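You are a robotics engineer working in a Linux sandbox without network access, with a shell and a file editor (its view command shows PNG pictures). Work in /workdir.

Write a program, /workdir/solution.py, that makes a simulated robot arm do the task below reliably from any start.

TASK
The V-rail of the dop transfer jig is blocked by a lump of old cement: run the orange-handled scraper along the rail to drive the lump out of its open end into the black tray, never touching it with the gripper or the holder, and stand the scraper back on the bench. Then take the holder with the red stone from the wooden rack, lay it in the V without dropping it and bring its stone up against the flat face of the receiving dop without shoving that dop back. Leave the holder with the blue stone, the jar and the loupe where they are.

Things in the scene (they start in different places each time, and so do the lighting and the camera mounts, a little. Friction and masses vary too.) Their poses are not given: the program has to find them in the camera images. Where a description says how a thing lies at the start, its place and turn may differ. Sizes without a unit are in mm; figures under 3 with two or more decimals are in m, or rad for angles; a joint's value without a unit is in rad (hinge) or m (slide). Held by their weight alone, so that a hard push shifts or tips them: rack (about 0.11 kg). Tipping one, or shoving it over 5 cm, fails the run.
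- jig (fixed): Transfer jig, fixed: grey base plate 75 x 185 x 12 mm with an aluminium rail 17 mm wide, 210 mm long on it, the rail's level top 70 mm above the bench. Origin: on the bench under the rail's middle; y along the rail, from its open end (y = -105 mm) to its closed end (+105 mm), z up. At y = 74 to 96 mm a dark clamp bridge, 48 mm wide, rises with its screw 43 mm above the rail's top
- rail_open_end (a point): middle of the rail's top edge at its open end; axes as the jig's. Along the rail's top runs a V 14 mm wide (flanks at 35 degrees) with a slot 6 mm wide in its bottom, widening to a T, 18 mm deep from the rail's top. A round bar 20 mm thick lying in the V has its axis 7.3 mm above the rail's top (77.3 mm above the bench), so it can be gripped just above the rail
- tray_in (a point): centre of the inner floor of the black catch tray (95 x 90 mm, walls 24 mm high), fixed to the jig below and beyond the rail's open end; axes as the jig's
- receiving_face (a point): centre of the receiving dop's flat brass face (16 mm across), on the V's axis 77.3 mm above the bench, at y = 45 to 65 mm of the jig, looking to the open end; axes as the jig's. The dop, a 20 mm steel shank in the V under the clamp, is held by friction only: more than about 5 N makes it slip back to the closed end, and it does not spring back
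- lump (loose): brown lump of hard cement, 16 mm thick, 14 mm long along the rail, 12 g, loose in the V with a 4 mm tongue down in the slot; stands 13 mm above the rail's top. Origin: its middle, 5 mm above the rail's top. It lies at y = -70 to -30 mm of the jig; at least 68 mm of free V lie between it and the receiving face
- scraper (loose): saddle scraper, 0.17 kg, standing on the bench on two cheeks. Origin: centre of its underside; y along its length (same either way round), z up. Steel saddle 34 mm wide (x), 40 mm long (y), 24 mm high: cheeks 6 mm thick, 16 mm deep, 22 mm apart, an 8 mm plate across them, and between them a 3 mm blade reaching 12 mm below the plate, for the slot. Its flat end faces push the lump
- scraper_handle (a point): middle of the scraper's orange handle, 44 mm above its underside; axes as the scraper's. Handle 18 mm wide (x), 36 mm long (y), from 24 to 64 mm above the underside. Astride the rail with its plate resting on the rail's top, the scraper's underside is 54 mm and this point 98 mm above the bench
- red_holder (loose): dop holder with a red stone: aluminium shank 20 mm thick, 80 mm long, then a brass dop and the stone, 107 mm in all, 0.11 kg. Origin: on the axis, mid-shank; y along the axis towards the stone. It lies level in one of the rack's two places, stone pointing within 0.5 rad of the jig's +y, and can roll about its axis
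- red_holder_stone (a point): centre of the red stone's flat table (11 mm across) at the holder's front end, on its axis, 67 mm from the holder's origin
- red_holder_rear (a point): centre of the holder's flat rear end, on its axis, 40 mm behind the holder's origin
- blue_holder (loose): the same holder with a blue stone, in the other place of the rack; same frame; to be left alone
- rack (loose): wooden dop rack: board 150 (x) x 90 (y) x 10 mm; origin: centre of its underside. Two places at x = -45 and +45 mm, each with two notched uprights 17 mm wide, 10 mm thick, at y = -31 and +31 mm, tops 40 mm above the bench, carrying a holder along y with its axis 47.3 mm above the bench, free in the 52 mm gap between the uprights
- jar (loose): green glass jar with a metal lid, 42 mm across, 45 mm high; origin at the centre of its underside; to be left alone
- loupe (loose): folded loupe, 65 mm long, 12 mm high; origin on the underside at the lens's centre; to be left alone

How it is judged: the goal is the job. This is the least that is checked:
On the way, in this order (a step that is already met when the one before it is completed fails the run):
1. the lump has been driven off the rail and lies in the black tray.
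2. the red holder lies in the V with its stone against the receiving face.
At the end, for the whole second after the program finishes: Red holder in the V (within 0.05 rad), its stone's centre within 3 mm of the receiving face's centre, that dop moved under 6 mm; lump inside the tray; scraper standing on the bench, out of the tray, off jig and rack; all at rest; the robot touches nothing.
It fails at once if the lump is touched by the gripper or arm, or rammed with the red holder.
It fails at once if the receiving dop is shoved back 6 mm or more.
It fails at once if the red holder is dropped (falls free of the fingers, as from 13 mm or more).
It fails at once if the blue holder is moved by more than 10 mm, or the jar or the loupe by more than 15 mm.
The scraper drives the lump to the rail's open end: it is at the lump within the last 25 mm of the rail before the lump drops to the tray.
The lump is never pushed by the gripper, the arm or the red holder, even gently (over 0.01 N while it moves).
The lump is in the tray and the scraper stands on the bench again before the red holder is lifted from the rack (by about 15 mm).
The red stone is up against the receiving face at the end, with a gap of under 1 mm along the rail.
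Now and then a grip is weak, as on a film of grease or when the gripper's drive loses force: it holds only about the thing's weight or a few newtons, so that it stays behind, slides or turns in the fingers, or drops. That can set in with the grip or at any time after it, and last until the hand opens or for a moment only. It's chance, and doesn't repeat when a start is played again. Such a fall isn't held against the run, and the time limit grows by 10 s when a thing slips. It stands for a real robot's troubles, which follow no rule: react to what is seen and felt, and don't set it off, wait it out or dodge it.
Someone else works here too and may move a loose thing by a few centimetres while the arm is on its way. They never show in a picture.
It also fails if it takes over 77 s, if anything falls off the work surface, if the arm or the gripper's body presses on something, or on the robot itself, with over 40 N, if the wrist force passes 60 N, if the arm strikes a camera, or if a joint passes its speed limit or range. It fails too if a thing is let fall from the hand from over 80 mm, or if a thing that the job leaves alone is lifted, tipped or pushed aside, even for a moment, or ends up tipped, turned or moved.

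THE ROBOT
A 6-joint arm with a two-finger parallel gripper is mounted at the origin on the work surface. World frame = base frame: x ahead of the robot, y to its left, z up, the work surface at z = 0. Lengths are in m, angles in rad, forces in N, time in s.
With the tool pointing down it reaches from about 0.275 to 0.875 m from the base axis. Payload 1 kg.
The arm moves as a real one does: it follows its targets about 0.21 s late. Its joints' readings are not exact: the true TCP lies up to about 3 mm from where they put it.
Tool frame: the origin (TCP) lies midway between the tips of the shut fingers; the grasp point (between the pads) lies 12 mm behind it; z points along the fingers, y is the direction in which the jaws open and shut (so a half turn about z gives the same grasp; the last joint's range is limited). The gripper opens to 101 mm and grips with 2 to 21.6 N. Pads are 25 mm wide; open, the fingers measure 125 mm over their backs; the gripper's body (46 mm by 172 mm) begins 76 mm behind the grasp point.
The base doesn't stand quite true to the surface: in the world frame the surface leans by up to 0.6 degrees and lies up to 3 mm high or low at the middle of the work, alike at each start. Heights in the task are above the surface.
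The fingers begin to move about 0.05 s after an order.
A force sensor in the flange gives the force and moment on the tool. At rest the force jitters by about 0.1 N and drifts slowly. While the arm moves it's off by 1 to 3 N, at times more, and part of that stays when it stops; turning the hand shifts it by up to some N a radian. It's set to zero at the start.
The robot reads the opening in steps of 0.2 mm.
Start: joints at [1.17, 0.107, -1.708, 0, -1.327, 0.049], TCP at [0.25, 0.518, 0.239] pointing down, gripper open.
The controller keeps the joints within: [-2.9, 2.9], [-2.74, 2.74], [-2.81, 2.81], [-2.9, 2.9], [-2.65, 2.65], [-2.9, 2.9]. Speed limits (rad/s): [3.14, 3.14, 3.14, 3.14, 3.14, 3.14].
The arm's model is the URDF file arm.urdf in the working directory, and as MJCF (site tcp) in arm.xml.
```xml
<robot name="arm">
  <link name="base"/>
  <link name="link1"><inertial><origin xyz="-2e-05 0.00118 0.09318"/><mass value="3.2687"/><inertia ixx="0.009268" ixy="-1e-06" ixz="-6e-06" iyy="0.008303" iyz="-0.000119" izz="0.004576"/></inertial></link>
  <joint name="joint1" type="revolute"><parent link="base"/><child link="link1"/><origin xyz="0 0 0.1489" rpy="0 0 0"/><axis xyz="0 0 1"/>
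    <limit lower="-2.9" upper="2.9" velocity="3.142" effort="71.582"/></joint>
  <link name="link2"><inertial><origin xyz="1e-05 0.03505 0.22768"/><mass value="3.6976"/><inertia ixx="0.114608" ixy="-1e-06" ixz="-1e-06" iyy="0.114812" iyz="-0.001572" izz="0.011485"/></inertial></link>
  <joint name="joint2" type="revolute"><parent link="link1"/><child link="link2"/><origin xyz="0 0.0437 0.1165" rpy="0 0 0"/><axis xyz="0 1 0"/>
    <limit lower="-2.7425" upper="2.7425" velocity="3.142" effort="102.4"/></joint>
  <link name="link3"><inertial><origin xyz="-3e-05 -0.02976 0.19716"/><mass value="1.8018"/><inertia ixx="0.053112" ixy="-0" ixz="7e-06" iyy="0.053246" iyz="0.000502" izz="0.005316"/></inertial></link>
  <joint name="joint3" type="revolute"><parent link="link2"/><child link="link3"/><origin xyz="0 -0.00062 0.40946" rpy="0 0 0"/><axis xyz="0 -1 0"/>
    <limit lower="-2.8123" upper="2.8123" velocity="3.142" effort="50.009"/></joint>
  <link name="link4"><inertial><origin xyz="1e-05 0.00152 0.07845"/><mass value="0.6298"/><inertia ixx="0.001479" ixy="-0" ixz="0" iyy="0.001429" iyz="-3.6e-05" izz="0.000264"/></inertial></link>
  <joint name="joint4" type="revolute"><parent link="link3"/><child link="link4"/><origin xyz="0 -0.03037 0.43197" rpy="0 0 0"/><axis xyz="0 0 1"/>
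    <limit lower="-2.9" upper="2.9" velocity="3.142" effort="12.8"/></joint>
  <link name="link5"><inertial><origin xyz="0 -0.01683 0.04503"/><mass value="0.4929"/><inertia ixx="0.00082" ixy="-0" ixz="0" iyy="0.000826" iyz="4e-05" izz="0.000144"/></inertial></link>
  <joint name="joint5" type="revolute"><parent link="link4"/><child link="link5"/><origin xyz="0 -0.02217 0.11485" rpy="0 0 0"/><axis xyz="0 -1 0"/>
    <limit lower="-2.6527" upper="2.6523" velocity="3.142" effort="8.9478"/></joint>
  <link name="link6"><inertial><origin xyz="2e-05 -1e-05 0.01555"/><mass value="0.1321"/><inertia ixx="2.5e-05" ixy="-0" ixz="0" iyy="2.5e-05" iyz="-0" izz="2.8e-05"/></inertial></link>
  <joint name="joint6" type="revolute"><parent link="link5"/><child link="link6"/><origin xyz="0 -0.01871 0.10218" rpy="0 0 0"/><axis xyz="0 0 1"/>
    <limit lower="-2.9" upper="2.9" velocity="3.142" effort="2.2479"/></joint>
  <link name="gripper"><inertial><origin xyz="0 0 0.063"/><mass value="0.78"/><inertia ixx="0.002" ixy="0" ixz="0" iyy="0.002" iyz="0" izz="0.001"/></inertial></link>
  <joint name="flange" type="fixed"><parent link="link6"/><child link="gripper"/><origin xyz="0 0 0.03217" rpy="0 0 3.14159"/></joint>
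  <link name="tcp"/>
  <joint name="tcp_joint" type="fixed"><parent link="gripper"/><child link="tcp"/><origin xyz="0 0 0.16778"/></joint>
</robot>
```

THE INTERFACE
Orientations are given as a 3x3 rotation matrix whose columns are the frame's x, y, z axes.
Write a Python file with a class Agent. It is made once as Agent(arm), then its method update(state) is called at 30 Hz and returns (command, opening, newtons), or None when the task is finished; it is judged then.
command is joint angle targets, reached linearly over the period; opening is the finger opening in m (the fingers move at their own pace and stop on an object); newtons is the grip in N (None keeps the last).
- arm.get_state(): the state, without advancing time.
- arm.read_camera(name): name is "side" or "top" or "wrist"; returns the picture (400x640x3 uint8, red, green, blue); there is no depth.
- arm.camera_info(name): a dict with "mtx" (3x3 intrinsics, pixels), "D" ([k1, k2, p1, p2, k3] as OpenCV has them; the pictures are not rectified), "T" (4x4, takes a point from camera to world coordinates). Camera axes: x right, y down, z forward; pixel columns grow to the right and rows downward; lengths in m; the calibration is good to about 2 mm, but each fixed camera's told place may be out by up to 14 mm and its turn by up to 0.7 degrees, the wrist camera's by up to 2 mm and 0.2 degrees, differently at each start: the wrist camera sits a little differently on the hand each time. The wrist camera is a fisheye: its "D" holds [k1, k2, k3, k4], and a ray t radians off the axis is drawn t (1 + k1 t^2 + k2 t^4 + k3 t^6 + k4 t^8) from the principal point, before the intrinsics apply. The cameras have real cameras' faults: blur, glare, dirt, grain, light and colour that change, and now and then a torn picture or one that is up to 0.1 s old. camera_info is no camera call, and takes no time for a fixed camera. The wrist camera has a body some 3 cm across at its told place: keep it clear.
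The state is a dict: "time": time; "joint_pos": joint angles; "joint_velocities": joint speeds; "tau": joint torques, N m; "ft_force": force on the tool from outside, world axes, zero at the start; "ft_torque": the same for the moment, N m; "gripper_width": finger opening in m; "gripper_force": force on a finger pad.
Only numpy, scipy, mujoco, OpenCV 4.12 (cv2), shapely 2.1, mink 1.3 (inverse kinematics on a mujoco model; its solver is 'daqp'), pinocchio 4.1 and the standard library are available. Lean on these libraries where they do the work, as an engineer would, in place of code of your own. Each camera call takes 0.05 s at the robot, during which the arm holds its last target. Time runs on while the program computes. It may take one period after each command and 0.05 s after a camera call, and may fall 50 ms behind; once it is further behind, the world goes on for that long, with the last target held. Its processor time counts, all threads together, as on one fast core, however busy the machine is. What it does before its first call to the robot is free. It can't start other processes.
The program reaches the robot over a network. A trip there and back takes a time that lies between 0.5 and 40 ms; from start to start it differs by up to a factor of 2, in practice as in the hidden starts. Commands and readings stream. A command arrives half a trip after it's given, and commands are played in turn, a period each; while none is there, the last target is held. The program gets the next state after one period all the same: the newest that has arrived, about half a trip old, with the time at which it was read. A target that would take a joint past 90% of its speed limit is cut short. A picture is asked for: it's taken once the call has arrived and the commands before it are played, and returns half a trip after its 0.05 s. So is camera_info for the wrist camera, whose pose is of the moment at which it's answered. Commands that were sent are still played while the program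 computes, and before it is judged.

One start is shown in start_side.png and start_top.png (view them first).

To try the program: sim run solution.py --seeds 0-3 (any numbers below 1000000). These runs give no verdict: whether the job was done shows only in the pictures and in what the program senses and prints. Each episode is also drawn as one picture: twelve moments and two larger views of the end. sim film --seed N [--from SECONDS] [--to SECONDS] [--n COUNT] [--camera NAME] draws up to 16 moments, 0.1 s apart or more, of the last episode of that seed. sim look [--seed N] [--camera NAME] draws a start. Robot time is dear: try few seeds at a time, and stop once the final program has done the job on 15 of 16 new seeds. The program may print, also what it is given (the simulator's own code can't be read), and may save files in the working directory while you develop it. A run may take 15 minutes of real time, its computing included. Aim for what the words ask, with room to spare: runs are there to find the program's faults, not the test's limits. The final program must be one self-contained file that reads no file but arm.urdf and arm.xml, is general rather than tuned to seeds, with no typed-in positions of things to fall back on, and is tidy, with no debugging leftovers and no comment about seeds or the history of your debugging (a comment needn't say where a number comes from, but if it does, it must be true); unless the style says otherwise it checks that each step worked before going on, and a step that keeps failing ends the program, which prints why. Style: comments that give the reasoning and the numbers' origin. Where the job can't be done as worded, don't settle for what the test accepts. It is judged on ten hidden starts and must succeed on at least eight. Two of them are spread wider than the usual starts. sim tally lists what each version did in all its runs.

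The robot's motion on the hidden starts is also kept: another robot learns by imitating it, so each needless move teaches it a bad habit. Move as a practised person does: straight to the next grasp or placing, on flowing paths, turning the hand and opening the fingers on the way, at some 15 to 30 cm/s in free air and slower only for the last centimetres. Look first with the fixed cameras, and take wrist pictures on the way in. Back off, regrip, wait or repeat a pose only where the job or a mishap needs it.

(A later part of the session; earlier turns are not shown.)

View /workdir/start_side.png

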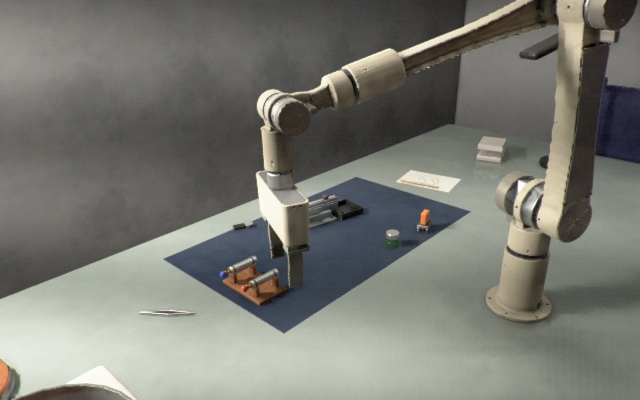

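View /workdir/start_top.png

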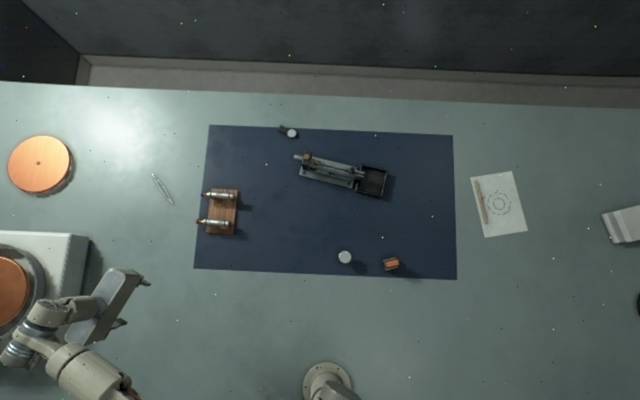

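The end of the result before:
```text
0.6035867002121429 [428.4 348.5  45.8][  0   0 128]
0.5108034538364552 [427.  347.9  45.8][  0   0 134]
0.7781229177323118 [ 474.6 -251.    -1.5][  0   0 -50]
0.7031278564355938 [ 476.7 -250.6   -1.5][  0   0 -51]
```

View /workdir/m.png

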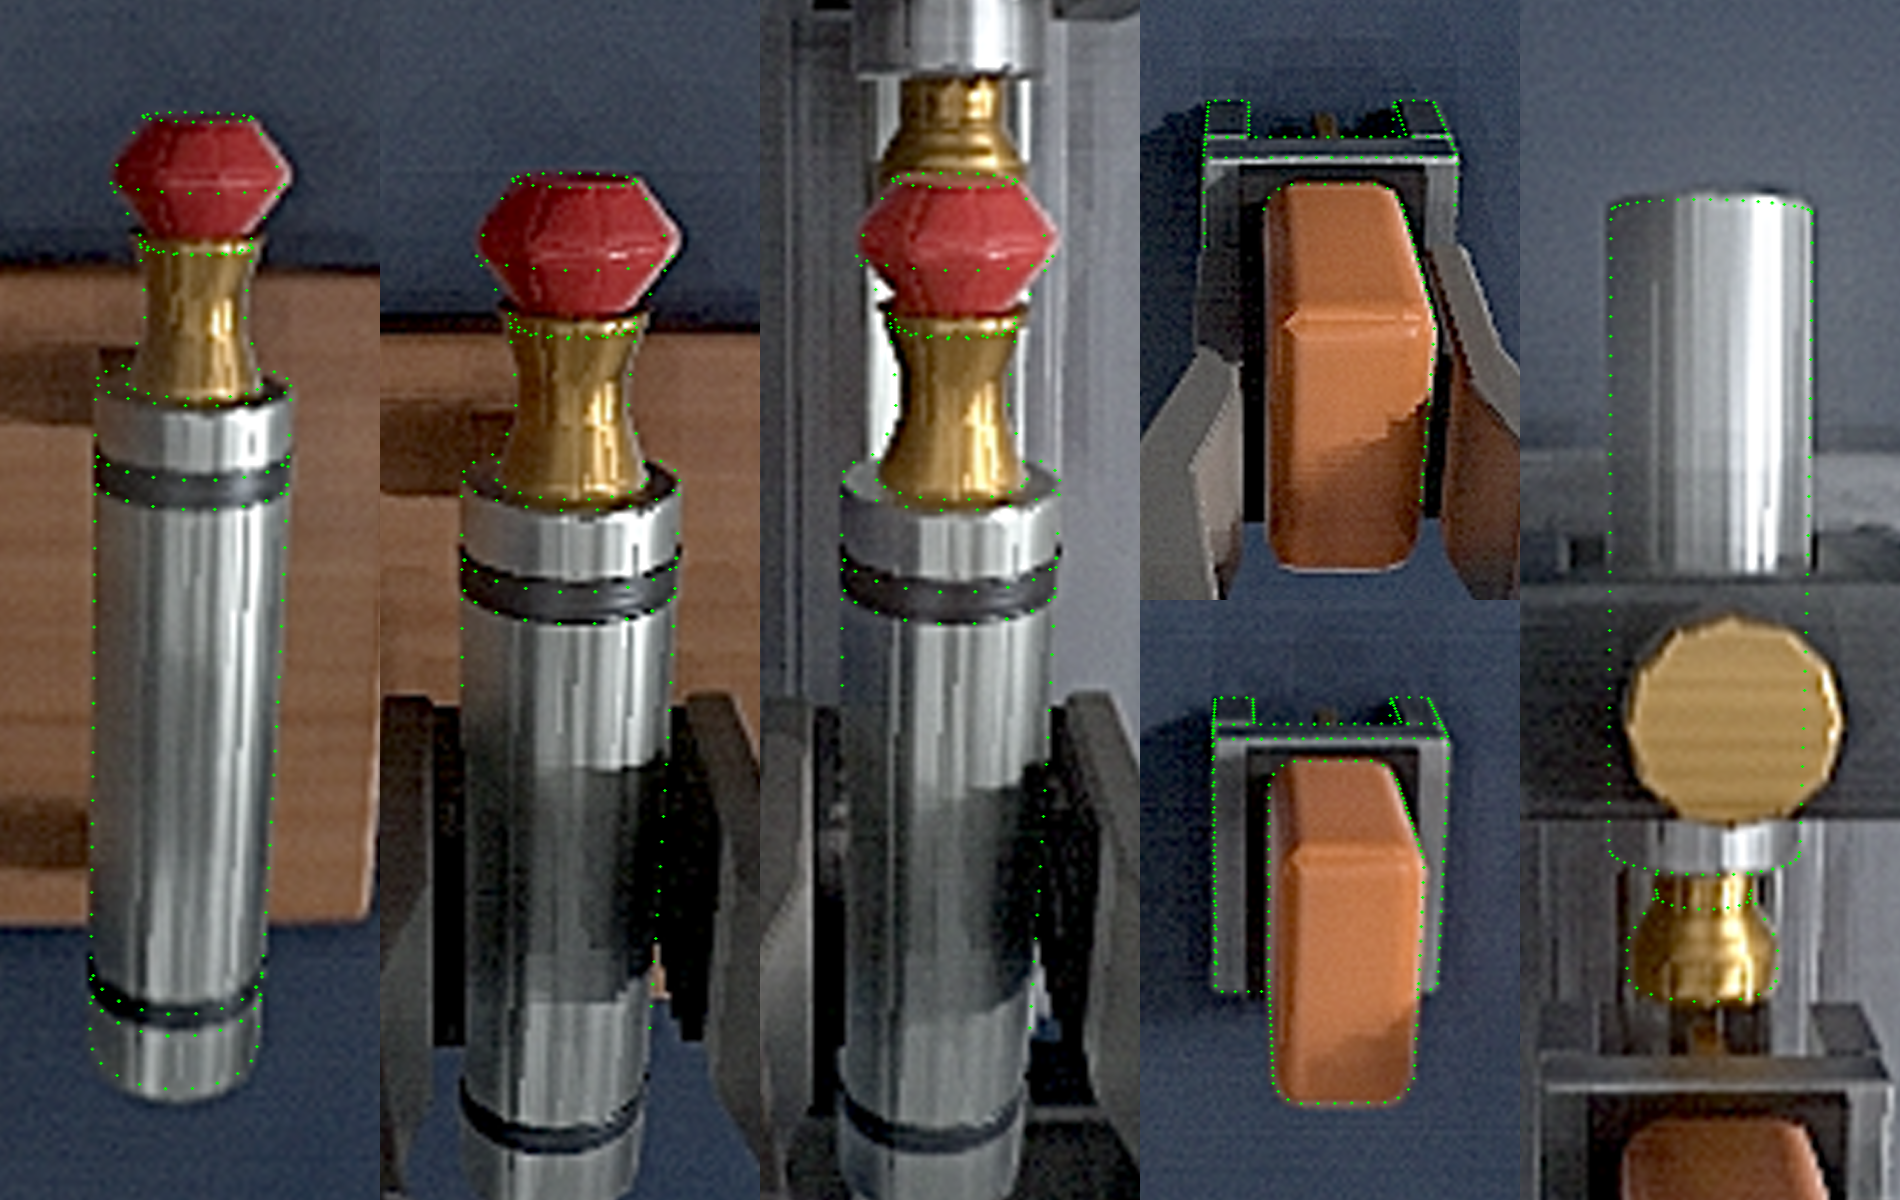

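```bash
cd /workdir; python - <<'E'
s=open('dev/vis.py').read()
s=s.replace("""[(-40, -32.5, METAL), (-32.5, -29.5, BLACK), (-29.5, 29.5, METAL),
             (29.5, 32.5, BLACK), (32.5, 40, METAL)]""","""[(-40, -32.6, METAL), (-32.6, -29.4, BLACK), (-29.4, 29.4, METAL),
             (29.4, 32.6, BLACK), (32.6, 40, METAL)]""")
s=s.replace("lathe([(40, 7), (48, 4.7)], BRASS), lathe([(45, 4.7), (54, 5.7)], BRASS)","lathe([(39, 7.2), (49, 4.5)], BRASS), lathe([(47, 4.5), (55, 6.2)], BRASS)")
s=s.replace("lathe([(54, 5), (60.5, 8.8), (67, 5.5)], stone)","lathe([(54, 4.6), (61.3, 9.1), (67, 5.5)], stone)")
s=s.replace("""box((-15, 15), (-side, 10 * side), (-30, 2), DARK),
                        box((-17, 17), (0, 17 * side), (-80, -22), DARK)""","""box((-14, 14), (side, 10 * side), (-30, 1), DARK),
                        box((-16, 16), (4 * side, 17 * side), (-80, -22), DARK)""")
s=s.replace('''PALM = Solid([box((-26, 26), (-90, 90), (-130, -76), DARK)])''','''PALM = Solid([box((-25, 25), (-90, 90), (-130, -84), DARK)])''')
s=s.replace("LUMP = Model([box((-8, 8), (-8, 8), (-5, 8), BROWN, chamfer=4)], 3 * MM)\n","")
s=s.replace("RED, BLUE, BROWN = (170, 35, 40), (35, 35, 170), (85, 55, 50)","RED, BLUE = (170, 35, 40), (35, 35, 170)")
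s=s.replace('''    def __init__(self, picture, info, T, blockers=()):
        # The slight blur takes out grain and the halos of the cameras' sharpening.
        self.picture = cv2.GaussianBlur(picture.astype(np.float32), (0, 0), 0.8)
''','''    def __init__(self, picture, info, T, blockers=(), tool=None):
        # The slight blur takes out grain and the halos of the cameras' sharpening.
        self.picture = cv2.GaussianBlur(picture.astype(np.float32), (0, 0), 0.8)
        self.tool = tool    # for a wrist picture, the tool's pose when it was taken
''')
open('dev/vis.py','w').write(s)
t=open('dev/task.py').read()
mid=t[t.index('# ---------------------------------------------------------------- moving the arm'):t.index('# ---------------------------------------------------------------- the job')]
open('dev/task.py','w').write('''

def best(results):
    return max(results, key=lambda result: result[0])


def search(view, model, rest, yaws, reach, cell, ground=MAT):
    """`find` twice over: the second, finer pass paints the model as seen where the first found it.
    Yields between the slices of its work, so that the arm can be kept moving."""
    results = []
    for some in np.array_split(yaws, 1 + int(len(yaws) * np.prod(np.broadcast_to(reach, 2)) / cell ** 2 / 8000)):
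        if len(some):
            results.append(find(view, model, rest, some, reach, cell, ground))
            yield
    step = yaws[1] - yaws[0]
    return find(view, model, best(results)[1], np.linspace(-step, step, 7), 4 * cell, cell / 2, ground)


def richest(view, frame, xs, ys, z, size, mix, blockers=()):
    """Scans a level grid (1 mm cells, in `frame`) for the patch of `size` cells that has most of the
    channel mix. Returns by how many grey levels it stands out, and its x and y."""
    x, y = np.meshgrid(np.arange(*xs) * MM, np.arange(*ys) * MM)
    points = apply(frame, np.stack([x, y, np.full(x.shape, z)], -1))
    values = view.sample(view.project(points)) @ np.array(mix)
    coarse = points[::2, ::2]
    seen = view.shows(coarse.reshape(-1, 3), blockers).reshape(coarse.shape[:2])
    seen = seen.repeat(2, 0).repeat(2, 1)[:x.shape[0], :x.shape[1]]
    if not seen.any():
        return 0.0, 0.0, 0.0
    means = cv2.blur((values - np.median(values[seen])) * seen, size, borderType=cv2.BORDER_CONSTANT)
    return means.max(), x.flat[means.argmax()], y.flat[means.argmax()]


'''+mid)
E
cat > dev/job.py <<'E'
# ---------------------------------------------------------------- the job

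class Mishap(Exception):
    """A step didn't work; it may when tried again."""


class GiveUp(Exception):
    """The job can't be finished."""


class Thing:
    """A loose thing that the hand has to move."""

    def __init__(self, name, model, thickness, grasp, top, rests, least_match):
        self.name, self.model = name, model
        self.thickness = thickness      # between the pads
        self.grasp = grasp              # the tool's pose in the thing's frame
        self.top = top                  # how far the thing reaches above the fingertips in that grasp
        self.rests = rests              # the ways it may lie after a fall, as poses over the bench
        self.least_match = least_match  # below this correlation, what was found is something else
        self.pose = None                # where it was last seen or left


WORK_CENTRE, WORK_REACH = (0.55, 0.0), (0.3, 0.5)   # the bench ahead that the arm can reach
TRAVEL_HEIGHT = 135 * MM    # of the fingertips: 22 mm over the clamp screw, the tallest thing
OPEN = 48 * MM              # 14 mm to spare at each side of handle or shank
FIRM = 20.0                 # N
BUMP = 18.0                 # N; far above the sensor's errors and well under the 40 N allowed
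TRIES = 5


class Agent:
    def __init__(self, arm):
        self.arm = arm
        # The pads take the middle of the handle. The camera's side of the hand faces the jig's
        # closed end throughout, so that it sees the receiving face and what is brought up to it.
        self.scraper = Thing("scraper", SCRAPER, 18 * MM, shift(z=32 * MM) @ DOWN, 32 * MM,
                             [shift(), shift(z=ASTRIDE)], 0.6)
        # The tips reach 6 mm below the axis: past the shank's widest part, yet above the rail's top
        # (7.3 mm below). Brass and stone put the centre of mass ahead of the shank's middle.
        self.holder = Thing("red holder", HOLDER, 20 * MM, shift(0, 5 * MM, -6 * MM) @ DOWN, 16 * MM,
                            [shift(z=z) for z in (SHANK_RADIUS, 25 * MM, RACK_AXIS, V_AXIS)], 0.3)
        self.state = arm.get_state()
        self.motion = Motion(self.state["joint_pos"])
        self.lens = arm.camera_info("wrist")
        self.mount = inv(self.motion.forward(arm.get_state()["joint_pos"])) @ self.lens["T"]
        self.opening, self.grip = self.state["gripper_width"], FIRM
        self.forces = [np.zeros(3)]
        self.held = self.in_hand = None     # the thing in the fingers, and its pose in the tool frame
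        self.slid = False                   # whether it has moved there since the grip
        self.squint = 0.0                   # how far beside the jaws' middle the camera sees a held thing
        self.jig = self.face = None         # the jig's pose, and the receiving face's y in it
        self.bench_heights, self.faces = [], []
        self.stand = None                   # where the scraper goes back to
        self.scraped = self.lump_in_tray = False
        self.steps = self.job()

    def update(self, state):
        self.state = state
        self.forces.append(np.array(state["ft_force"]))
        try:
            next(self.steps)
        except StopIteration:
            return None
        except GiveUp as reason:
            print(f"Giving up at {state['time']:.1f} s: {reason}")
            return None
        return self.motion.advance(), self.opening, self.grip

    def note(self, *a):  #DEV
        pass  #DEV

    # ---- pictures. Methods that yield let one control period pass at each yield.

    def tool(self):
        return self.motion.forward(self.state["joint_pos"])

    def hand(self):
        return hand_at(self.tool())

    def top_view(self):
        info = self.arm.camera_info("top")
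        return View(self.arm.read_camera("top"), info, info["T"])

    def wrist_view(self):
        before = self.arm.get_state()
        picture = self.arm.read_camera("wrist")
        after = self.state = self.arm.get_state()
        # The picture is taken 0.05 s before the call returns.
        share = np.clip(1 - 0.05 / max(after["time"] - before["time"], 0.05), 0, 1)
        tool = self.motion.forward((1 - share) * before["joint_pos"] + share * after["joint_pos"])
        blockers = [(PALM, tool)] + [(finger, tool @ shift(y=side * after["gripper_width"] / 2))
                                     for side, finger in FINGERS.items()]
        return View(picture, self.lens, tool @ self.mount, blockers, tool)

    def survey(self):
        """Jig and scraper from the top camera: good to some 25 mm, enough to set out."""
        for _ in range(TRIES):
            view = self.top_view()
            jig_match, self.jig = yield from search(view, JIG, shift(*WORK_CENTRE), np.arange(-1.6, 1.7, 0.2),
                                                    WORK_REACH, 6 * MM)
            match, self.scraper.pose = yield from search(view, SCRAPER, shift(*WORK_CENTRE),
                                                         np.arange(-1.5, 1.6, 0.3), WORK_REACH, 4 * MM)
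            self.note('survey', jig_match, match, self.jig, self.scraper.pose)  #DEV
            if jig_match > 0.42 and match > self.scraper.least_match:
                return
        raise GiveUp("the top camera doesn't show the jig and the scraper")

    def find_rack(self):
        """The red holder from the top camera: first the rack, then which place has the red stone."""
        start = shift(*WORK_CENTRE, RACK_AXIS) @ turn(yaw_of(self.jig))
        for _ in range(TRIES):
            view = self.top_view()
            _, first = yield from search(view, RACKS[0], start, np.arange(-0.6, 0.7, 0.2), WORK_REACH, 6 * MM)
            yield
            found = [find(view, rack, guess, [0.0], 8 * MM, 2 * MM)
                     for rack, guess in zip(RACKS, (first, first @ shift(90 * MM)))]
            match, self.holder.pose = best(found)
            self.note('rack', found[0][0], found[1][0], self.holder.pose)  #DEV
            if match > 0.45:
                return
        raise GiveUp("the top camera doesn't show the rack")

    def sight_jig(self, view, afresh=False):
        """Updates the jig and the receiving face from a wrist picture; says whether it could.
        Returns their poses as this very picture has them, else None."""
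        carried = [(self.held.model, view.tool @ self.in_hand)] if self.held else []
        guesses = [self.jig]
        if afresh:
            yaws = [0.0] if self.faces else np.arange(-0.06, 0.07, 0.03)
            guesses.append(find(view, JIG, self.jig, yaws, 40 * MM, 2 * MM)[1])
        results = []
        for guess in guesses:
            yield
            results.append(fit(view, JIG, guess, (0.005, 0.005, 0.004, 0.004, 0.002, 0.02), 7.0, carried))
        quality, jig = best(results)
        self.note('jig', [round(float(r[0]), 2) for r in results], jig)  #DEV
        if quality < 0.45:
            return None
        # A late picture from a sinking hand misjudges the height, hence the median.
        self.bench_heights.append(jig[2, 3])
        self.jig = shift(*jig[:2, 3], np.median(self.bench_heights)) @ turn(yaw_of(jig))

        yield
        blockers = carried + [(CLAMP, jig)]
        if self.held is self.holder or self.on_rail(self.holder):
            guess = self.face
        else:
            # The dop begins with 14 mm of brass, its face at 45 to 65 mm.
            rich, _, y = richest(view, jig, (-4, 5), (25, 85), V_AXIS + 3 * MM, (9, 14), HUES[BRASS], blockers)
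            guess = np.clip(y - 7 * MM, 45 * MM, 65 * MM)
            self.note('brass', rich, y * 1e3 - 7)  #DEV
        quality, dop = fit(view, DOP, jig @ shift(0, guess, V_AXIS), (3e-4, 0.004, 3e-4, 1e-3, 1e-3, 1e-3), 5.0, blockers)
        self.note('dop', quality, offset(jig, dop)[1] * 1e3)  #DEV
        if quality < 0.4:
            return None
        self.faces.append(offset(jig, dop)[1])
        self.face = np.median(self.faces)
        return dop

    def sight_thing(self, thing, view, heights):
        """Finds the thing near where it is expected: someone may have moved it a few centimetres.
        `heights` collects its height from picture to picture."""
        ground = WOOD if thing is self.holder and abs(thing.pose[2, 3] - RACK_AXIS) < 10 * MM else MAT
        match, guess = yield from search(view, thing.model, thing.pose, np.arange(-0.6, 0.7, 0.15),
                                         70 * MM, 3 * MM, ground)
        yield
        quality, T = fit(view, thing.model, guess, (0.005, 0.005, 0.006, 0.004, 0.002, 0.1))
        self.note(thing.name, match, quality, T)  #DEV
        if match < thing.least_match or quality < 0.4 or not self.has_its_colour(thing, view, T):
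            return False
        heights.append(T[2, 3])
        T[2, 3] = np.median(heights)
        thing.pose = T
        return True

    def has_its_colour(self, thing, view, T):
        """The two holders differ in the stone only."""
        if thing is not self.holder:
            return True
        red, green, blue = view.sample(view.project(apply(T, np.mgrid[-3:4, 58:65, 3:4].T[0] * MM))).mean((0, 1))
        self.note('stone', red, green, blue)  #DEV
        return red > 1.15 * max(green, blue)

    def sight_held(self, view):
        """Follows the held thing. Flat pads leave it free only to slide along them and to turn about
        the jaws' axis. One picture tells those apart poorly, so the pose at the grip stands as long
        as the thing shows at the same place in the picture."""
        model, expected = self.held.model, view.tool @ self.in_hand
        spread = (3e-4, 0.006, 0.006, 0.1, 0.002, 0.002)
        quality, T = fit(view, model, expected, spread)
        strayed = np.linalg.norm(view.project(apply(T, model.points)) - view.project(apply(expected, model.points)), axis=1)
        self.note('held', quality, float(strayed.mean()), self.held.grasp @ inv(view.tool) @ T)  #DEV
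        if strayed.mean() < 1.5 and quality > self.grip_quality - 0.15:
            return
        results = [(quality, T)]
        for drop, pitch in itertools.product((0, 8 * MM, 16 * MM, 24 * MM), (-0.5, -0.25, 0, 0.25, 0.5)):
            if drop < self.held.top - 5 * MM:
                guess = view.tool @ pose(rotvec=(0, pitch, 0)) @ shift(z=drop) @ self.in_hand
                results.append(fit(view, model, guess, spread, 8.0))
                yield
        quality, T = best(results)
        change = offset(expected, T)
        self.note('slid?', quality, change * 1e3)  #DEV
        if quality > self.grip_quality - 0.2 and (np.linalg.norm(change[:3]) > 2.5 * MM or abs(change[3]) > 0.08):
            self.in_hand, self.slid = inv(view.tool) @ T, True

    def sight_lump(self, view):
        """Brown is the only red there is in the black tray."""
        rich, x, y = richest(view, self.jig, (-43, 44), (TRAY_Y[0] + 4, TRAY_Y[1] - 4), 12 * MM, (11, 11), (1, -1, 0),
                             [(self.held.model, view.tool @ self.in_hand)] if self.held else [])
        self.note('lump', rich, x * 1e3, y * 1e3)  #DEV
        self.lump_in_tray |= rich > 5

    def on_rail(self, thing):
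        if thing.pose is None:
            return False
        x, y, z = offset(self.jig, thing.pose)[:3]
        height = V_AXIS if thing is self.holder else ASTRIDE
        return abs(x) < 5 * MM and abs(y) < -RAIL_END and abs(z - height) < 7 * MM and thing.pose[:3, 1] @ self.jig[:3, 1] > 0.99

    # ---- waiting and feeling

    def tick(self):
        yield
        if self.held and self.state["gripper_width"] < self.pinch - 3 * MM:
            thing, self.held = self.held, None
            thing.pose = self.tool() @ self.in_hand
            raise Mishap(f"the {thing.name} slipped out of the fingers")
        if np.linalg.norm(np.mean(self.forces[-2:], 0)) > BUMP:
            raise Mishap("the hand ran into something")

    def pause(self, seconds):
        for _ in range(round(seconds / PERIOD)):
            yield

    def until(self, time_left):
        while self.motion.time_left() > time_left:
            yield from self.tick()

    def within(self, distance):
        """Waits until the hand, which trails its target, is that near to the goal, or has had
        0.6 s (three times its lag) to get there."""
        patience = 0.6
        while np.linalg.norm((self.hand() - self.motion.goal)[:3]) > distance and patience > 0:
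            patience -= PERIOD * (self.motion.time_left() == 0)
            yield from self.tick()

    def feel(self, direction, limit, distance=1 * MM):
        """Follows the strokes under way, but stops if something resists along `direction` with
        `limit` newtons more than now (the sensor's zero wanders). Says whether it did."""
        rest = np.mean(self.forces[-6:], 0)
        for _ in self.within(distance):
            yield
            if (rest - np.mean(self.forces[-2:], 0)) @ direction > limit:
                self.motion.stop_at(self.hand())
                return True
        return False

    # ---- movements

    def rise(self, height=TRAVEL_HEIGHT):
        """Straight up; returns early enough for the next stroke to round the corner."""
        if self.motion.goal[2] < height:
            self.motion.move(at_height(self.motion.goal, height), ramp=0.3)
            yield from self.until(0.25)

    def close_in(self, aim, gap):
        """Arriving at travel height, sinks to `gap` above the hand that `aim(view, afresh)` gives,
        correcting on the way. Two pictures must agree, as one may be torn or late, or the thing
        may have been moved. Returns that hand."""
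        yield from self.within(25 * MM)
        last, sinking = None, False
        for _ in range(8):
            goal = yield from aim(self.wrist_view(), last is None)
            if goal is None:
                last = None
                yield from self.within(3 * MM)
                continue
            if last is not None: self.note('aim change', (goal - last) * 1e3)  #DEV
            self.motion.move(at_height(goal, self.motion.goal[2]), ramp=0.3)
            if last is not None and np.linalg.norm((goal - last)[:2]) < 8 * MM:
                return goal
            yield from self.until(0.2)
            self.motion.move(raised(goal, gap), 0.18, 0.35)
            yield from self.within(3 * MM if sinking else 12 * MM)
            last, sinking = goal, True
        raise Mishap("the wrist camera doesn't show what was expected")

    def touch_down(self, goal, speed):
        """Lowers the held thing to `goal` and on, by feel, until it rests. Returns how far above
        the goal that was. The arm gives about 1 mm per newton, so the overrun does no harm."""
        if self.motion.goal[2] > goal[2] + 6 * MM:
            self.motion.move(raised(goal, 6 * MM), speed, 0.3)
            if (yield from self.feel(-UP, 7.0, 14 * MM)):
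                return self.hand()[2] - goal[2]
        self.motion.move(raised(goal, -9 * MM), 0.025, 0.2)
        touched = yield from self.feel(-UP, 3.0)
        self.note('touch', touched, (self.hand() - goal) * 1e3)  #DEV
        return self.hand()[2] - goal[2]

    def grasping(self, thing):
        """The hand that grasps the thing where it lies."""
        if thing is self.scraper and thing.pose[:3, 1] @ self.jig[:3, 1] < 0:
            thing.pose = thing.pose @ turn(np.pi)       # it is the same either way round
        return hand_at(thing.pose @ thing.grasp @ shift(y=-self.squint)) * (1, 1, 1, 1, 0)

    def carrying(self, T):
        """The hand that brings the held thing to pose T."""
        hand = hand_at(T @ inv(self.in_hand))
        hand[4] = np.clip(hand[4], -0.6, 0.6) if self.slid else 0.0
        hand[:3] += T[:3, 3] - (tool_pose(hand) @ self.in_hand)[:3, 3]
        return hand

    def head_for(self, hand):
        yield from self.rise()
        self.motion.move(at_height(hand, self.motion.goal[2]))

    def pick(self, thing):
        heights = [thing.pose[2, 3]]

        def aim(view, _):
            return self.grasping(thing) if (yield from self.sight_thing(thing, view, heights)) else None

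        goal = yield from self.close_in(aim, thing.top + 12 * MM)
        self.motion.move(goal, 0.10, 0.3)
        if (yield from self.feel(-UP, 7.0, 4 * MM)):
            raise Mishap(f"the fingers came down on something at the {thing.name}")
        yield from self.close_on(thing)

    def close_on(self, thing):
        self.opening, self.grip = 0.0, FIRM
        widths = []
        while len(widths) < 7 or widths[-3] - widths[-1] > 0.7 * MM:
            yield
            widths.append(self.state["gripper_width"])
        self.pinch = widths[-1]
        self.note('grip', self.pinch * 1e3, self.state["gripper_force"])  #DEV
        if abs(self.pinch - thing.thickness) > 3 * MM:
            raise Mishap(f"the fingers missed the {thing.name}")
        # The pads have squared and centred the thing. Seeing it there tells how the camera really
        # sits across the jaws (up to 2 mm off), an error that then drops out of every placing.
        view = self.wrist_view()
        guess = shift(y=self.squint) @ inv(thing.grasp)
        guess[[0, 2], 3] = (inv(view.tool) @ thing.pose)[[0, 2], 3]
        self.grip_quality, T = fit(view, thing.model, view.tool @ guess, (0.003, 0.004, 0.0015, 0.005, 0.002, 0.003), 8.0)
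        self.held, self.in_hand, self.slid = thing, inv(view.tool) @ T, False
        self.squint = self.in_hand[1, 3]
        self.note('in hand', self.grip_quality, thing.grasp @ self.in_hand)  #DEV

    def release(self):
        thing, self.held, self.opening = self.held, None, OPEN
        thing.pose = self.tool() @ self.in_hand
        for _ in range(20):
            yield
            if self.state["gripper_width"] > thing.thickness + 6 * MM:
                break

    def regrip(self):
        """For a thing that has slid in the fingers and now rests on the rail."""
        thing = self.held
        yield from self.release()
        self.motion.move(self.grasping(thing), 0.1, 0.3)
        yield from self.feel(-UP, 7.0, 2 * MM)
        yield from self.close_on(thing)

    def onto_rail(self, place, gap):
        """Brings the held thing to rest on the rail at `place()`, a pose in the jig's frame."""
        def aim(view, afresh):
            yield from self.sight_held(view)
            if (yield from self.sight_jig(view, afresh)) is None:
                return None
            return self.carrying(self.jig @ place())

        goal = yield from self.close_in(aim, gap)
        high = yield from self.touch_down(goal, 0.06)
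        if high > 5 * MM:
            raise Mishap(f"the {self.held.name} stopped {high / MM:.0f} mm above its seat on the rail")
        # Take the pressure off again.
        self.motion.move(at_height(goal, self.hand()[2] + 1 * MM))
        self.held.pose = self.jig @ place()
        if self.slid or high < -5 * MM:
            self.in_hand = inv(self.tool()) @ self.held.pose
            yield from self.regrip()

    def slide(self, distance, speed, ramp):
        self.motion.move(self.motion.goal + np.r_[self.jig[:3, 1] * distance, 0, 0], speed, ramp)

    def held_y(self):
        """The held thing's y along the rail once the hand is at its goal."""
        return offset(self.jig, tool_pose(self.motion.goal) @ self.in_hand)[1]

    # ---- the lump

    def scrape(self):
        def place():
            # At least 68 mm are free before the face: this leaves 12 mm to it and 16 to the lump.
            face = 45 * MM if self.face is None else self.face
            return shift(0, face - 12 * MM - SCRAPER_HALF, ASTRIDE)

        if not (self.on_rail(self.scraper) and offset(self.jig @ place(), self.scraper.pose)[1] > -16 * MM):
            yield from self.rise()
            yield from self.sight_held(self.wrist_view())
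            if self.slid:
                raise Mishap("the scraper slid in the fingers")
            yield from self.head_for(self.carrying(self.jig @ place()))
            yield from self.onto_rail(place, 24 * MM)      # the cheeks 8 mm above the rail
        # The scraper's front ends 6 mm past the rail's end: the lump is off, and the scraper
        # would still stand there if the grip failed.
        self.slide(RAIL_END - 6 * MM + SCRAPER_HALF - self.held_y(), 0.09, 0.4)
        if (yield from self.feel(-self.jig[:3, 1], 12.0, 4 * MM)):
            raise Mishap("the scraper jammed on the rail")
        self.scraped = True

    def park(self):
        """Stands the scraper where it came from, with a look into the tray on the way."""
        yield from self.rise(self.jig[2, 3] + RAIL_TOP + 15 * MM + self.in_hand[2, 3])
        self.motion.move(at_height(self.carrying(self.stand), self.motion.goal[2]))
        while self.motion.time_left() > 0.45 and offset(self.jig, self.tool() @ self.mount)[1] > RAIL_END - 20 * MM:
            yield from self.tick()
        view = self.wrist_view()
        yield from self.sight_held(view)
        if self.scraped:
            self.sight_lump(view)
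        yield from self.until(0.3)
        high = yield from self.touch_down(self.carrying(self.stand), 0.18)
        if high > (15 if self.slid else 6) * MM:
            raise Mishap("the scraper came down on something")
        yield from self.release()
        self.scraper.pose = self.stand

    def is_parked(self):
        T = self.scraper.pose
        x, y, z = offset(self.jig, T)[:3] / MM
        return T[2, 2] > 0.99 and z < 7 and not (abs(x) < 70 and TRAY_Y[0] - 22 < y < 130)

    def clear_rail(self):
        if not (self.scraped and self.is_parked()) or self.held:
            if not self.held:
                self.opening = OPEN
                yield from self.head_for(self.grasping(self.scraper))
                if not self.faces:
                    yield from self.pass_by(-0.02)
                    yield from self.sight_jig(self.wrist_view(), afresh=True)
                yield from self.pick(self.scraper)
                if self.is_parked():
                    self.stand = shift(*self.scraper.pose[:3, 3]) @ turn(yaw_of(self.scraper.pose))
            if not self.scraped:
                yield from self.scrape()
            yield from self.park()

        self.motion.move(at_height(self.motion.goal, TRAVEL_HEIGHT), ramp=0.3)
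        yield from self.find_rack()
        yield from self.head_for(self.grasping(self.holder))
        if not (yield from self.sight_thing(self.scraper, self.wrist_view(), [])) or not self.is_parked():
            raise Mishap("the scraper isn't standing on the bench")
        if not self.lump_in_tray:
            yield from self.pass_by(-0.2)
            self.sight_lump(self.wrist_view())
        if not self.lump_in_tray:
            self.scraped = False
            raise Mishap("the lump isn't in the tray")

    def pass_by(self, y):
        """Waits until the travelling hand passes that y of the jig, or is about to arrive."""
        ahead = np.sign((self.motion.goal - self.hand())[:3] @ self.jig[:3, 1])
        while (y - offset(self.jig, self.tool())[1]) * ahead > 0 and self.motion.time_left() > 0.5:
            yield from self.tick()

    # ---- the holder

    def bring_up(self):
        """Slides the holder along the V until the stone is felt and seen to touch the face."""
        for _ in range(3):
            gap = self.face - STONE_AHEAD - self.held_y()
            if gap > 8 * MM:
                self.slide(gap - 5 * MM, 0.05, 0.3)
                yield from self.until(0.2)
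                gap = 5 * MM
            # 2 N is felt well before the dop gives way at 5 N. Should it be missed, the stroke
            # ends 2.5 mm on, most of which the arm's own give takes up.
            self.slide(gap + 2.5 * MM, 0.008, 0.2)
            yield from self.pause(0.3)
            touched = yield from self.feel(self.jig[:3, 1], 2.0, 0.3 * MM)
            view = self.wrist_view()
            yield from self.sight_held(view)
            gap = yield from self.sight_gap(view, view.tool @ self.in_hand)
            self.note('face', touched)  #DEV
            if gap is not None and gap < 0.5 * MM:
                return

    def sight_gap(self, view, guess):
        """The gap between stone and face, both from the one picture; None if they don't show."""
        dop = yield from self.sight_jig(view)
        if dop is None:
            return None
        yield
        quality, T = fit(view, HOLDER, guess, (0.002, 0.003, 0.002, 0.02, 0.002, 0.02))
        self.holder.pose = T
        self.note('gap', quality, offset(dop, T @ shift(y=STONE_AHEAD)) * 1e3)  #DEV
        return -offset(dop, T @ shift(y=STONE_AHEAD))[1] if quality > 0.4 else None

    def mount_holder(self):
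        def place():
            return shift(0, self.face - 6 * MM - STONE_AHEAD, V_AXIS)

        if not self.held:
            if np.linalg.norm((self.grasping(self.holder) - self.motion.goal)[:2]) > 1 * MM:
                yield from self.head_for(self.grasping(self.holder))
            yield from self.pick(self.holder)
        if not self.on_rail(self.holder) or self.hand()[2] > V_AXIS + 10 * MM:
            yield from self.head_for(self.carrying(self.jig @ place()))
            yield from self.onto_rail(place, 20 * MM)      # the stone still above the dop
        yield from self.bring_up()
        yield from self.release()
        self.motion.move(raised(self.motion.goal, 45 * MM), 0.15, 0.3)
        yield from self.within(3 * MM)
        for _ in range(3):
            gap = yield from self.sight_gap(self.wrist_view(), self.holder.pose)
            if gap is not None and gap < 0.8 * MM and self.on_rail(self.holder):
                return
        raise Mishap("the stone isn't up against the face")

    # ---- mishaps

    def recover(self, thing):
        self.motion.stop_at(self.hand())
        if not self.held:
            self.opening = OPEN
            yield from self.pause(0.25)
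        if self.held is self.scraper and self.slid:
            yield from self.park()
        # Not watching the force at first: the hand may still be pressing on what stopped it.
        self.motion.move(at_height(self.motion.goal, max(TRAVEL_HEIGHT, self.motion.goal[2] + 10 * MM)), ramp=0.3)
        yield from self.pause(0.5)
        yield from self.within(4 * MM)
        if self.held:
            thing.pose = self.tool() @ self.in_hand
        elif not (yield from self.seek(thing, self.wrist_view(), thing.pose[:2, 3], 0.13)):
            # Out of the top camera's sight line to the bench ahead.
            self.motion.move(np.r_[0.3, 0.4 * np.sign(self.hand()[1]), 0.25, self.motion.goal[3], 0])
            yield from self.within(30 * MM)
            if not (yield from self.seek(thing, self.top_view(), WORK_CENTRE, WORK_REACH)):
                raise Mishap(f"the {thing.name} is nowhere to be seen")
            self.motion.move(at_height(self.grasping(thing), TRAVEL_HEIGHT + 20 * MM))
            yield from self.within(4 * MM)
            if not (yield from self.seek(thing, self.wrist_view(), thing.pose[:2, 3], 0.08)):
                raise Mishap(f"the {thing.name} is nowhere to be seen")

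    def seek(self, thing, view, centre, reach):
        """Looks for a thing that may lie any way round, in each of the ways it can rest."""
        results = []
        for rest in thing.rests:
            match, T = yield from search(view, thing.model, shift(*centre, self.jig[2, 3]) @ rest,
                                         np.arange(-np.pi, np.pi, 0.2), reach, 4 * MM)
            quality = 0.5
            if view.tool is not None:
                quality, T = fit(view, thing.model, T, (0.01, 0.01, 0.01, 0.03, 0.03, 0.1), 8.0)
            self.note('seek', match, quality, T)  #DEV
            if match > thing.least_match and quality > 0.4 and self.has_its_colour(thing, view, T):
                results.append((match + quality, T))
        if results:
            thing.pose = best(results)[1]
        return bool(results)

    def job(self):
        yield from self.survey()
        for step, thing in ((self.clear_rail, self.scraper), (self.mount_holder, self.holder)):
            for attempt in range(TRIES):
                try:
                    if attempt:
                        yield from self.recover(thing)
                    yield from step()
                    break
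                except Mishap as mishap:
                    print(f"At {self.state['time']:.1f} s {mishap}.")
            else:
                raise GiveUp(f"{TRIES} tries with the {thing.name} have failed")
        print("Done: the lump is in the tray and the red stone is against the receiving face.")
E
cat > dev/mk.sh <<'E'
cd /workdir; cat dev/vis.py dev/task.py dev/job.py | grep -v '#DEV' | cat -s > /dev/null
python - <<'P'
import re
s=''.join(open('dev/%s.py'%n).read() for n in ('vis','task','job'))
s=s.replace("    def note(self, *a):  #DEV\n        pass  #DEV\n\n","")
open('solution.py','w').write(''.join(l for l in s.splitlines(True) if '#DEV' not in l))
P
(cat dev/vis.py dev/task.py dev/job.py; echo "VERBOSE=${V:-1}"; cat dev/tail.py $1) > dev/run.py
E
sed -i "s/return '%.2f' % x if isinstance(x, float)/return '%.2f' % x if isinstance(x, (float, np.floating))/" dev/tail.py
sh dev/mk.sh; sim run dev/run.py --seeds 1-2
```

```text
seed 1: ran (45.96 s)
  peaks (forces smoothed over 0.04 s; joint_speed as a share of its limit): {'wrist_N': 5.45, 'joint_speed': 0.27}
  printed:
    0.73 #0 survey 0.66 0.88 [505.9 106.5   0. ][  0   0 200] [ 471.1 -229.8    0. ][   0    0 -100]
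    3.00 #1 jig [0.44, 0.51] [511.5  82.9   2.5][ -5   2 199]
    3.03 #1 brass 52.49 51.00
    3.03 #1 dop 0.57 50.92
    4.10 #2 scraper 0.94 0.66 [ 475.7 -250.8   -0.8][ -1   0 -59]
    5.59 #3 scraper 0.94 0.70 [ 476.5 -250.1   -0.2][  0   0 -54]
    5.59 #3 aim change [0.8 0.7 0.2 4.8 0. ]
    6.79 #3 grip 17.96 20.00
    6.85 #4 in hand 0.78 [-2.7 -0.1 -0.3][ 1 -1  0]
    7.35 #5 held 0.78 0.17 [-2.7  0.2 -0. ][ 3 -1  0]
    9.08 #6 held 0.70 0.65 [-2.5 -0.4 -1. ][17  0  0]
    9.15 #6 jig [0.62, 0.63] [513.4  89.4  -1.6][  2   2 212]
    9.18 #6 brass 45.49 52.00
    9.18 #6 dop 0.47 53.88
    9.78 #7 held 0.67 0.60 [-2.5 -0.1 -0.7][18  0  0]
    9.81 #7 jig [0.68] [511.9  86.2  -1.8][ -2   2 194]
    9.84 #7 brass 55.21 50.00
    9.84 #7 dop 0.73 51.66
    9.84 #7 aim change [ -0.9  -4.   -2.  -17.3   0. ]
    10.84 #7 touch True [ 0.1  0.   0.6  0.1 -0.1]
    13.60 #8 held 0.79 0.05 [-2.7 -0.1 -0.3][1 0 0]
    13.60 #8 lump 11.69 2.00 -136.00
    15.13 #8 touch True [ 1.5 -0.7  0.5  0.3 -1.2]
    15.53 #9 rack 0.76 0.81 [423.8 371.8  47.3][  0   0 194]
    15.67 #10 scraper 0.93 0.73 [ 479.5 -251.6    0.4][  1   0 -50]
    18.36 #11 red holder 0.48 0.59 [428.3 348.2  44.7][  0   0 128]
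    18.36 #11 stone 92.16 17.30 17.00
    19.35 #12 red holder 0.54 0.22 [411.7 275.5  48.3][  0   0 -33]
    19.48 #13 red holder 0.54 0.29 [413.  279.3  55.9][ 0  0 -5]
    19.62 #14 red holder 0.54 0.26 [412.8 275.7  48.2][  0   0 -13]
    19.74 #15 red holder 0.53 0.23 [413.7 276.   47.8][ 0  0 -3]
    19.87 #16 red holder 0.53 0.23 [412.1 275.2  45.8][  0   0 -36]
    20.00 #17 red holder 0.53 0.23 [411.9 276.7  49.1][  0   0 -30]
    20.13 #18 red holder 0.54 0.24 [412.8 277.2  50.1][  0   0 -15]
    At 20.1 s the wrist camera doesn't show what was expected.
    21.33 #19 seek 0.64 0.17 [418.1 465.3   7.7][   -4     1 -3067]
    21.50 #19 seek 0.62 0.19 [420.5 472.2  53.1][  30    1 3121]
    21.67 #19 seek 0.59 0.22 [416.7 472.5  58.2][    3     0 -3101]
    21.83 #19 seek 0.49 0.19 [428.8 472.9  70.5][   2    0 2966]
    23.96 #20 seek 0.65 0.50 [850.9 328.4   8.4][    0     0 -3142]
    23.96 #20 stone 170.15 186.30 199.42
    25.02 #20 seek 0.65 0.50 [844.9 326.4  23.4][    0     0 -3142]
    25.02 #20 stone 170.07 186.14 199.26
    26.09 #20 seek 0.64 0.50 [836.4 322.   45.7][   0    0 3125]
    26.09 #20 stone 170.10 186.22 199.34
    27.16 #20 seek 0.64 0.50 [822.9 316.4  75.7][    0     0 -3142]
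    27.16 #20 stone 170.18 186.43 199.54
    At 27.2 s the red holder is nowhere to be seen.
    28.16 #21 seek 0.61 0.24 [489.  426.5  17.7][  -7    1 1970]
    28.32 #21 seek 0.57 0.17 [433.8 462.3  15.2][ -12    0 3131]
    28.49 #21 seek 0.55 0.15 [426.6 467.9  40.5][  -5    0 3078]
    28.66 #21 seek 0.54 0.16 [409.6 462.   78.8][    3     0 -3090]
    29.79 #22 seek 0.65 0.50 [850.9 328.4   8.4][    0     0 -3142]
    29.79 #22 stone 170.47 186.57 199.69
    30.86 #22 seek 0.65 0.50 [844.9 326.4  23.4][    0     0 -3142]
    30.86 #22 stone 170.41 186.37 199.50
    31.93 #22 seek 0.65 0.50 [836.4 322.   45.7][   0    0 3125]
    31.93 #22 stone 170.44 186.45 199.57
    32.99 #22 seek 0.65 0.50 [822.9 316.4  75.7][    0     0 -3142]
    32.99 #22 stone 170.52 186.63 199.74
    At 33.0 s the red holder is nowhere to be seen.
    33.99 #23 seek 0.62 0.26 [489.8 425.9  13.8][  -5    0 1979]
    34.16 #23 seek 0.58 0.16 [434.9 463.1  17.7][  -7    0 3093]
    34.33 #23 seek 0.60 0.22 [483.2 425.1  33.5][   7   -1 1893]
    34.49 #23 seek 0.54 0.19 [407.5 482.4  86.5][  10    0 3108]
    35.62 #24 seek 0.64 0.50 [852.9 328.4   8.4][    0     0 -3142]
    35.62 #24 stone 170.65 186.74 199.85
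    36.68 #24 seek 0.65 0.50 [844.9 326.4  23.4][    0     0 -3142]
    36.68 #24 stone 170.40 186.26 199.39
    37.75 #24 seek 0.65 0.50 [836.4 322.   45.7][   0    0 3125]
    37.75 #24 stone 170.44 186.35 199.47
    38.82 #24 seek 0.65 0.50 [822.9 316.4  75.7][    0     0 -3142]
    38.82 #24 stone 170.55 186.55 199.67
    At 38.8 s the red holder is nowhere to be seen.
    39.82 #25 seek 0.62 0.26 [489.2 426.1  16.1][  -9    0 1977]
    39.98 #25 seek 0.58 0.15 [442.2 461.1  11.5][ -13   -1 3019]
    40.15 #25 seek 0.60 0.24 [477.9 429.9  46.5][  -5    0 1919]
    40.32 #25 seek 0.54 0.19 [406.8 482.6  88.1][  10    0 3108]
    41.45 #26 seek 0.64 0.50 [850.9 328.4   8.4][    0     0 -3142]
    41.45 #26 stone 170.42 186.52 199.66
    42.52 #26 seek 0.64 0.50 [844.9 326.4  23.4][    0     0 -3142]
    42.52 #26 stone 170.37 186.36 199.49
    43.58 #26 seek 0.64 0.50 [836.4 322.   45.7][   0    0 3125]
    43.58 #26 stone 170.40 186.43 199.56
    44.65 #26 seek 0.69 0.50 [800.9 499.1  75.7][ 0  0 -8]
    44.65 #26 stone 153.06 166.28 180.34
    At 44.6 s the red holder is nowhere to be seen.
    Giving up at 44.6 s: 5 tries with the red holder have failed
    data/r_1526241.pkl
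seed 2: ran (70.63 s)
  peaks (forces smoothed over 0.04 s; joint_speed as a share of its limit): {'wrist_N': 9.83, 'joint_speed': 0.26}; upsets: ['scraper was moved 19 mm at 4.7 s']
  printed:
    0.73 #0 survey 0.65 0.89 [603.6  77.3   0. ][   0    0 -200] [ 417.1 -194.2    0. ][   0    0 -400]
    2.80 #1 jig [0.36, 0.58] [587.8  80.2  -1.1][   3    1 -183]
    2.83 #1 brass 28.65 57.00
    2.83 #1 dop 0.53 56.85
    3.92 #2 scraper 0.96 0.79 [ 399.9 -197.2   -6.8][   0    0 -268]
    5.49 #3 scraper 0.93 0.69 [ 418.8 -210.6   -6.6][  -1   -1 -259]
    5.49 #3 aim change [ 18.8 -13.4  -3.2   8.5   0. ]
    6.15 #4 scraper 0.96 0.74 [ 418.4 -209.    -5.8][   1   -2 -248]
    6.15 #4 aim change [-0.4  1.6  0.4 10.9  0. ]
    7.38 #4 grip 17.96 19.90
    7.45 #5 in hand 0.72 [-0.6  0.7  2.6][ 4 -1  1]
    7.98 #6 held 0.68 2.45 [-0.5 -2.   2.8][-48  -1   1]
    8.65 #6 slid? 0.72 [ 0.1  0.7 -0.7 44.4  0.   0.2]
    10.38 #7 held 0.70 2.97 [-0.7 -2.1  4. ][-67  -1   1]
    11.05 #7 slid? 0.75 [ 0.1  0.6 -0.5 42.2 -0.1 -0.1]
    11.12 #7 jig [0.69, 0.68] [588.5  83.4  -3.4][   1    1 -185]
    11.15 #7 brass 35.87 55.00
    11.15 #7 dop 0.56 56.20
    11.82 #8 held 0.69 2.76 [-0.5 -2.1  3.4][-59  -1   1]
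    12.48 #8 slid? 0.75 [ 0.1  0.7 -0.5 38.8 -0.   0.1]
    12.52 #8 jig [0.74] [587.1  81.3  -5.4][  -3    0 -185]
    12.55 #8 brass 16.19 56.00
    12.55 #8 dop 0.61 58.40
    12.55 #8 aim change [-1.4 -1.8 -1.2  0.4  0. ]
    13.65 #8 touch True [ 1.2  0.2 -0.2  0.4  0.5]
    16.48 #9 held 0.75 0.78 [-0.6  0.9  2.3][29  0  2]
    16.48 #9 lump 2.25 12.00 -103.00
    17.94 #9 touch True [ 1.5 -0.6  3.1  0.5 -0.5]
    18.34 #10 rack 0.75 0.80 [599.  294.4  47.3][  0   0 282]
    18.47 #11 scraper 0.95 0.77 [ 405.3 -205.8   -2.2][   2    0 -264]
    19.37 #12 lump 3.14 12.00 -106.00
    At 19.4 s the lump isn't in the tray.
    20.37 #13 seek 0.75 0.68 [ 400.6 -205.8   -6.6][   1    4 -478]
    20.53 #13 seek 0.57 0.71 [ 406.1 -155.2   49.7][  8  -1 720]
    21.60 #14 scraper 0.97 0.75 [ 404.2 -206.2   -7.5][   1    3 -265]
    22.80 #15 scraper 0.96 0.76 [ 405.1 -208.    -6.8][   1    2 -254]
    22.80 #15 aim change [ 0.8 -1.9  0.3 10.9  0. ]
    24.03 #15 grip 17.96 19.95
    24.09 #16 in hand 0.72 [-0.7  2.2  2.4][4 0 2]
    24.62 #17 held 0.69 2.52 [-0.7 -0.6  2.6][-49   0   3]
    25.29 #17 slid? 0.71 [ 0.1  0.8 -0.6 43.6  0.3  1. ]
    27.06 #18 held 0.71 2.56 [-0.7 -0.2  3.5][-50   0   3]
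    27.73 #18 slid? 0.74 [ 0.1  0.8 -0.4 43.9  0.   0.7]
    27.79 #18 jig [0.68, 0.68] [588.5  83.5  -3. ][   1    1 -186]
    27.82 #18 brass 33.30 54.00
    27.82 #18 dop 0.57 56.31
    28.49 #19 held 0.70 2.74 [-0.8 -0.4  3.7][-58   0   3]
    29.16 #19 slid? 0.75 [-0.1  0.9  0.6 25.3  0.3  0.8]
    29.19 #19 jig [0.74] [588.3  81.5  -3.3][   0    1 -182]
    29.23 #19 brass 14.96 56.00
    29.23 #19 dop 0.74 57.57
    29.23 #19 aim change [-0.2 -1.7 -0.1  4.7  0. ]
    30.36 #19 touch True [ 1.6  0.2 -0.5  0.5  0.7]
    33.19 #20 held 0.69 2.45 [-0.7 -0.3  3. ][-47   0   3]
    33.86 #20 slid? 0.75 [ 0.1  0.8 -0.5 45.7 -0.3  1. ]
    33.86 #20 lump 2.46 11.00 -105.00
    35.12 #20 touch True [ 1.5 -0.7  3.4  0.7 -0.8]
    35.52 #21 rack 0.75 0.80 [599.  293.1  47.3][  0   0 285]
    35.66 #22 scraper 0.95 0.75 [ 392.  -205.    -2.8][   2    0 -258]
    36.55 #23 lump 1.79 10.00 -111.00
    At 36.5 s the lump isn't in the tray.
    37.55 #24 seek 0.64 0.77 [ 390.8 -207.9   -4.9][  -3  -11 -274]
    37.72 #24 seek 0.52 0.61 [ 396.  -157.2   44. ][   -8   -32 -3000]
    38.78 #25 scraper 0.96 0.75 [ 392.1 -206.3   -8.4][  -4  -10 -259]
    39.78 #26 scraper 0.96 0.75 [ 392.6 -205.7   -4.5][  -4  -10 -252]
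    39.78 #26 aim change [0.5 0.7 1.7 6.9 0. ]
    40.98 #26 grip 17.96 19.99
    41.05 #27 in hand 0.70 [-0.6  0.3  1.3][3 0 1]
    41.58 #28 held 0.70 2.33 [-0.7 -2.4  1.5][-50  -1   1]
    42.25 #28 slid? 0.71 [  0.   -2.7  -0.  -51.8  -0.1   0.3]
    At 42.2 s the scraper slid in the fingers.
    42.32 #29 held 0.67 0.31 [-0.6 -2.7  1.4][-52  -1   1]
    43.75 #29 touch True [ 1.3 -0.8  2.4 -0.3 -0.9]
    45.04 #30 seek 0.96 0.81 [ 393.2 -205.9   -7.8][   7    9 2882]
    45.21 #30 seek 0.77 0.67 [ 393.6 -203.3   -4.6][ -19    7 2883]
    45.34 #31 scraper 0.97 0.80 [ 393.5 -206.1   -8.6][  -7   -9 -262]
    46.31 #32 scraper 0.96 0.77 [ 393.5 -207.1   -5.8][  -8   -8 -263]
    46.31 #32 aim change [ 0.  -1.1  0.4 -0.8  0. ]
    47.54 #32 grip 17.96 25.11
    47.61 #33 in hand 0.68 [-0.5  1.5  2.2][4 0 2]
    48.14 #34 held 0.66 2.20 [-0.5 -0.9  2.6][-44   0   2]
    48.81 #34 slid? 0.70 [ 0.2  1.3 -0.8 58.1 -0.5  0.6]
    50.60 #35 held 0.69 2.55 [-0.7 -0.6  3.9][-57  -1   2]
    51.27 #35 slid? 0.73 [ 0.   1.3  0.1 46.2 -0.   0.4]
    51.33 #35 jig [0.68, 0.69] [587.9  82.2  -3. ][   2    1 -186]
    51.37 #35 brass 32.58 55.00
    51.37 #35 dop 0.56 57.84
    52.03 #36 held 0.68 2.85 [-0.7 -1.1  3.7][-66  -1   2]
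    52.70 #36 slid? 0.76 [-0.1  1.6  0.6 40.3 -0.1  0.8]
    52.73 #36 jig [0.75] [588.5  81.5  -2.8][  -1    1 -179]
    52.77 #36 brass 17.79 56.00
    52.77 #36 dop 0.75 57.52
    52.77 #36 aim change [ 0.5 -0.4  0.1  6.8  0. ]
    53.90 #36 touch True [ 1.2  0.2 -1.2  0.4  0.5]
    56.76 #37 held 0.68 2.21 [-0.6 -0.7  2.9][-45   0   2]
    57.42 #37 slid? 0.75 [ 0.   0.8 -0.1 32.9  0.4  0.6]
    57.42 #37 lump 2.28 11.00 -103.00
    58.69 #37 touch True [ 1.8 -0.9  4.   0.4 -0.9]
    59.09 #38 rack 0.75 0.80 [600.9 293.3  47.3][  0   0 287]
    59.23 #39 scraper 0.94 0.77 [ 380.9 -203.5   -2.5][   2    0 -275]
    60.12 #40 lump 2.00 11.00 -108.00
    At 60.1 s the lump isn't in the tray.
    61.12 #41 seek 0.56 0.09 [ 394.5 -145.     1.3][  -6   -2 2635]
    61.29 #41 seek 0.49 0.00 [ 399.1 -323.    51. ][    0     0 -2875]
    64.12 #42 seek 0.88 0.50 [ 396.3 -199.7   -3. ][   0    0 2858]
    65.18 #42 seek 0.89 0.50 [ 393.6 -188.1   51. ][   0    0 -342]
    66.85 #43 seek 0.97 0.80 [ 379.7 -205.7   -9.9][   2    6 2863]
    66.92 #43 seek 0.80 0.78 [ 380.1 -203.9   -5.4][  -5   -3 -282]
    67.04 #44 scraper 0.97 0.80 [ 379.6 -206.   -10.6][  -2   -6 -277]
    68.17 #45 scraper 0.96 0.77 [ 381.1 -205.1   -5.5][  -2   -6 -265]
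    68.17 #45 aim change [ 1.4  0.8  0.3 11.7  0. ]
    69.31 #45 grip 33.29 19.99
    At 69.3 s the fingers missed the scraper.
    Giving up at 69.3 s: 5 tries with the scraper have failed
    data/r_1530802.pkl
seed 1 drawn, picture: /workdir/pics/film_21_1.png
seed 2 drawn, picture: /workdir/pics/film_21_2.png
2 run
```

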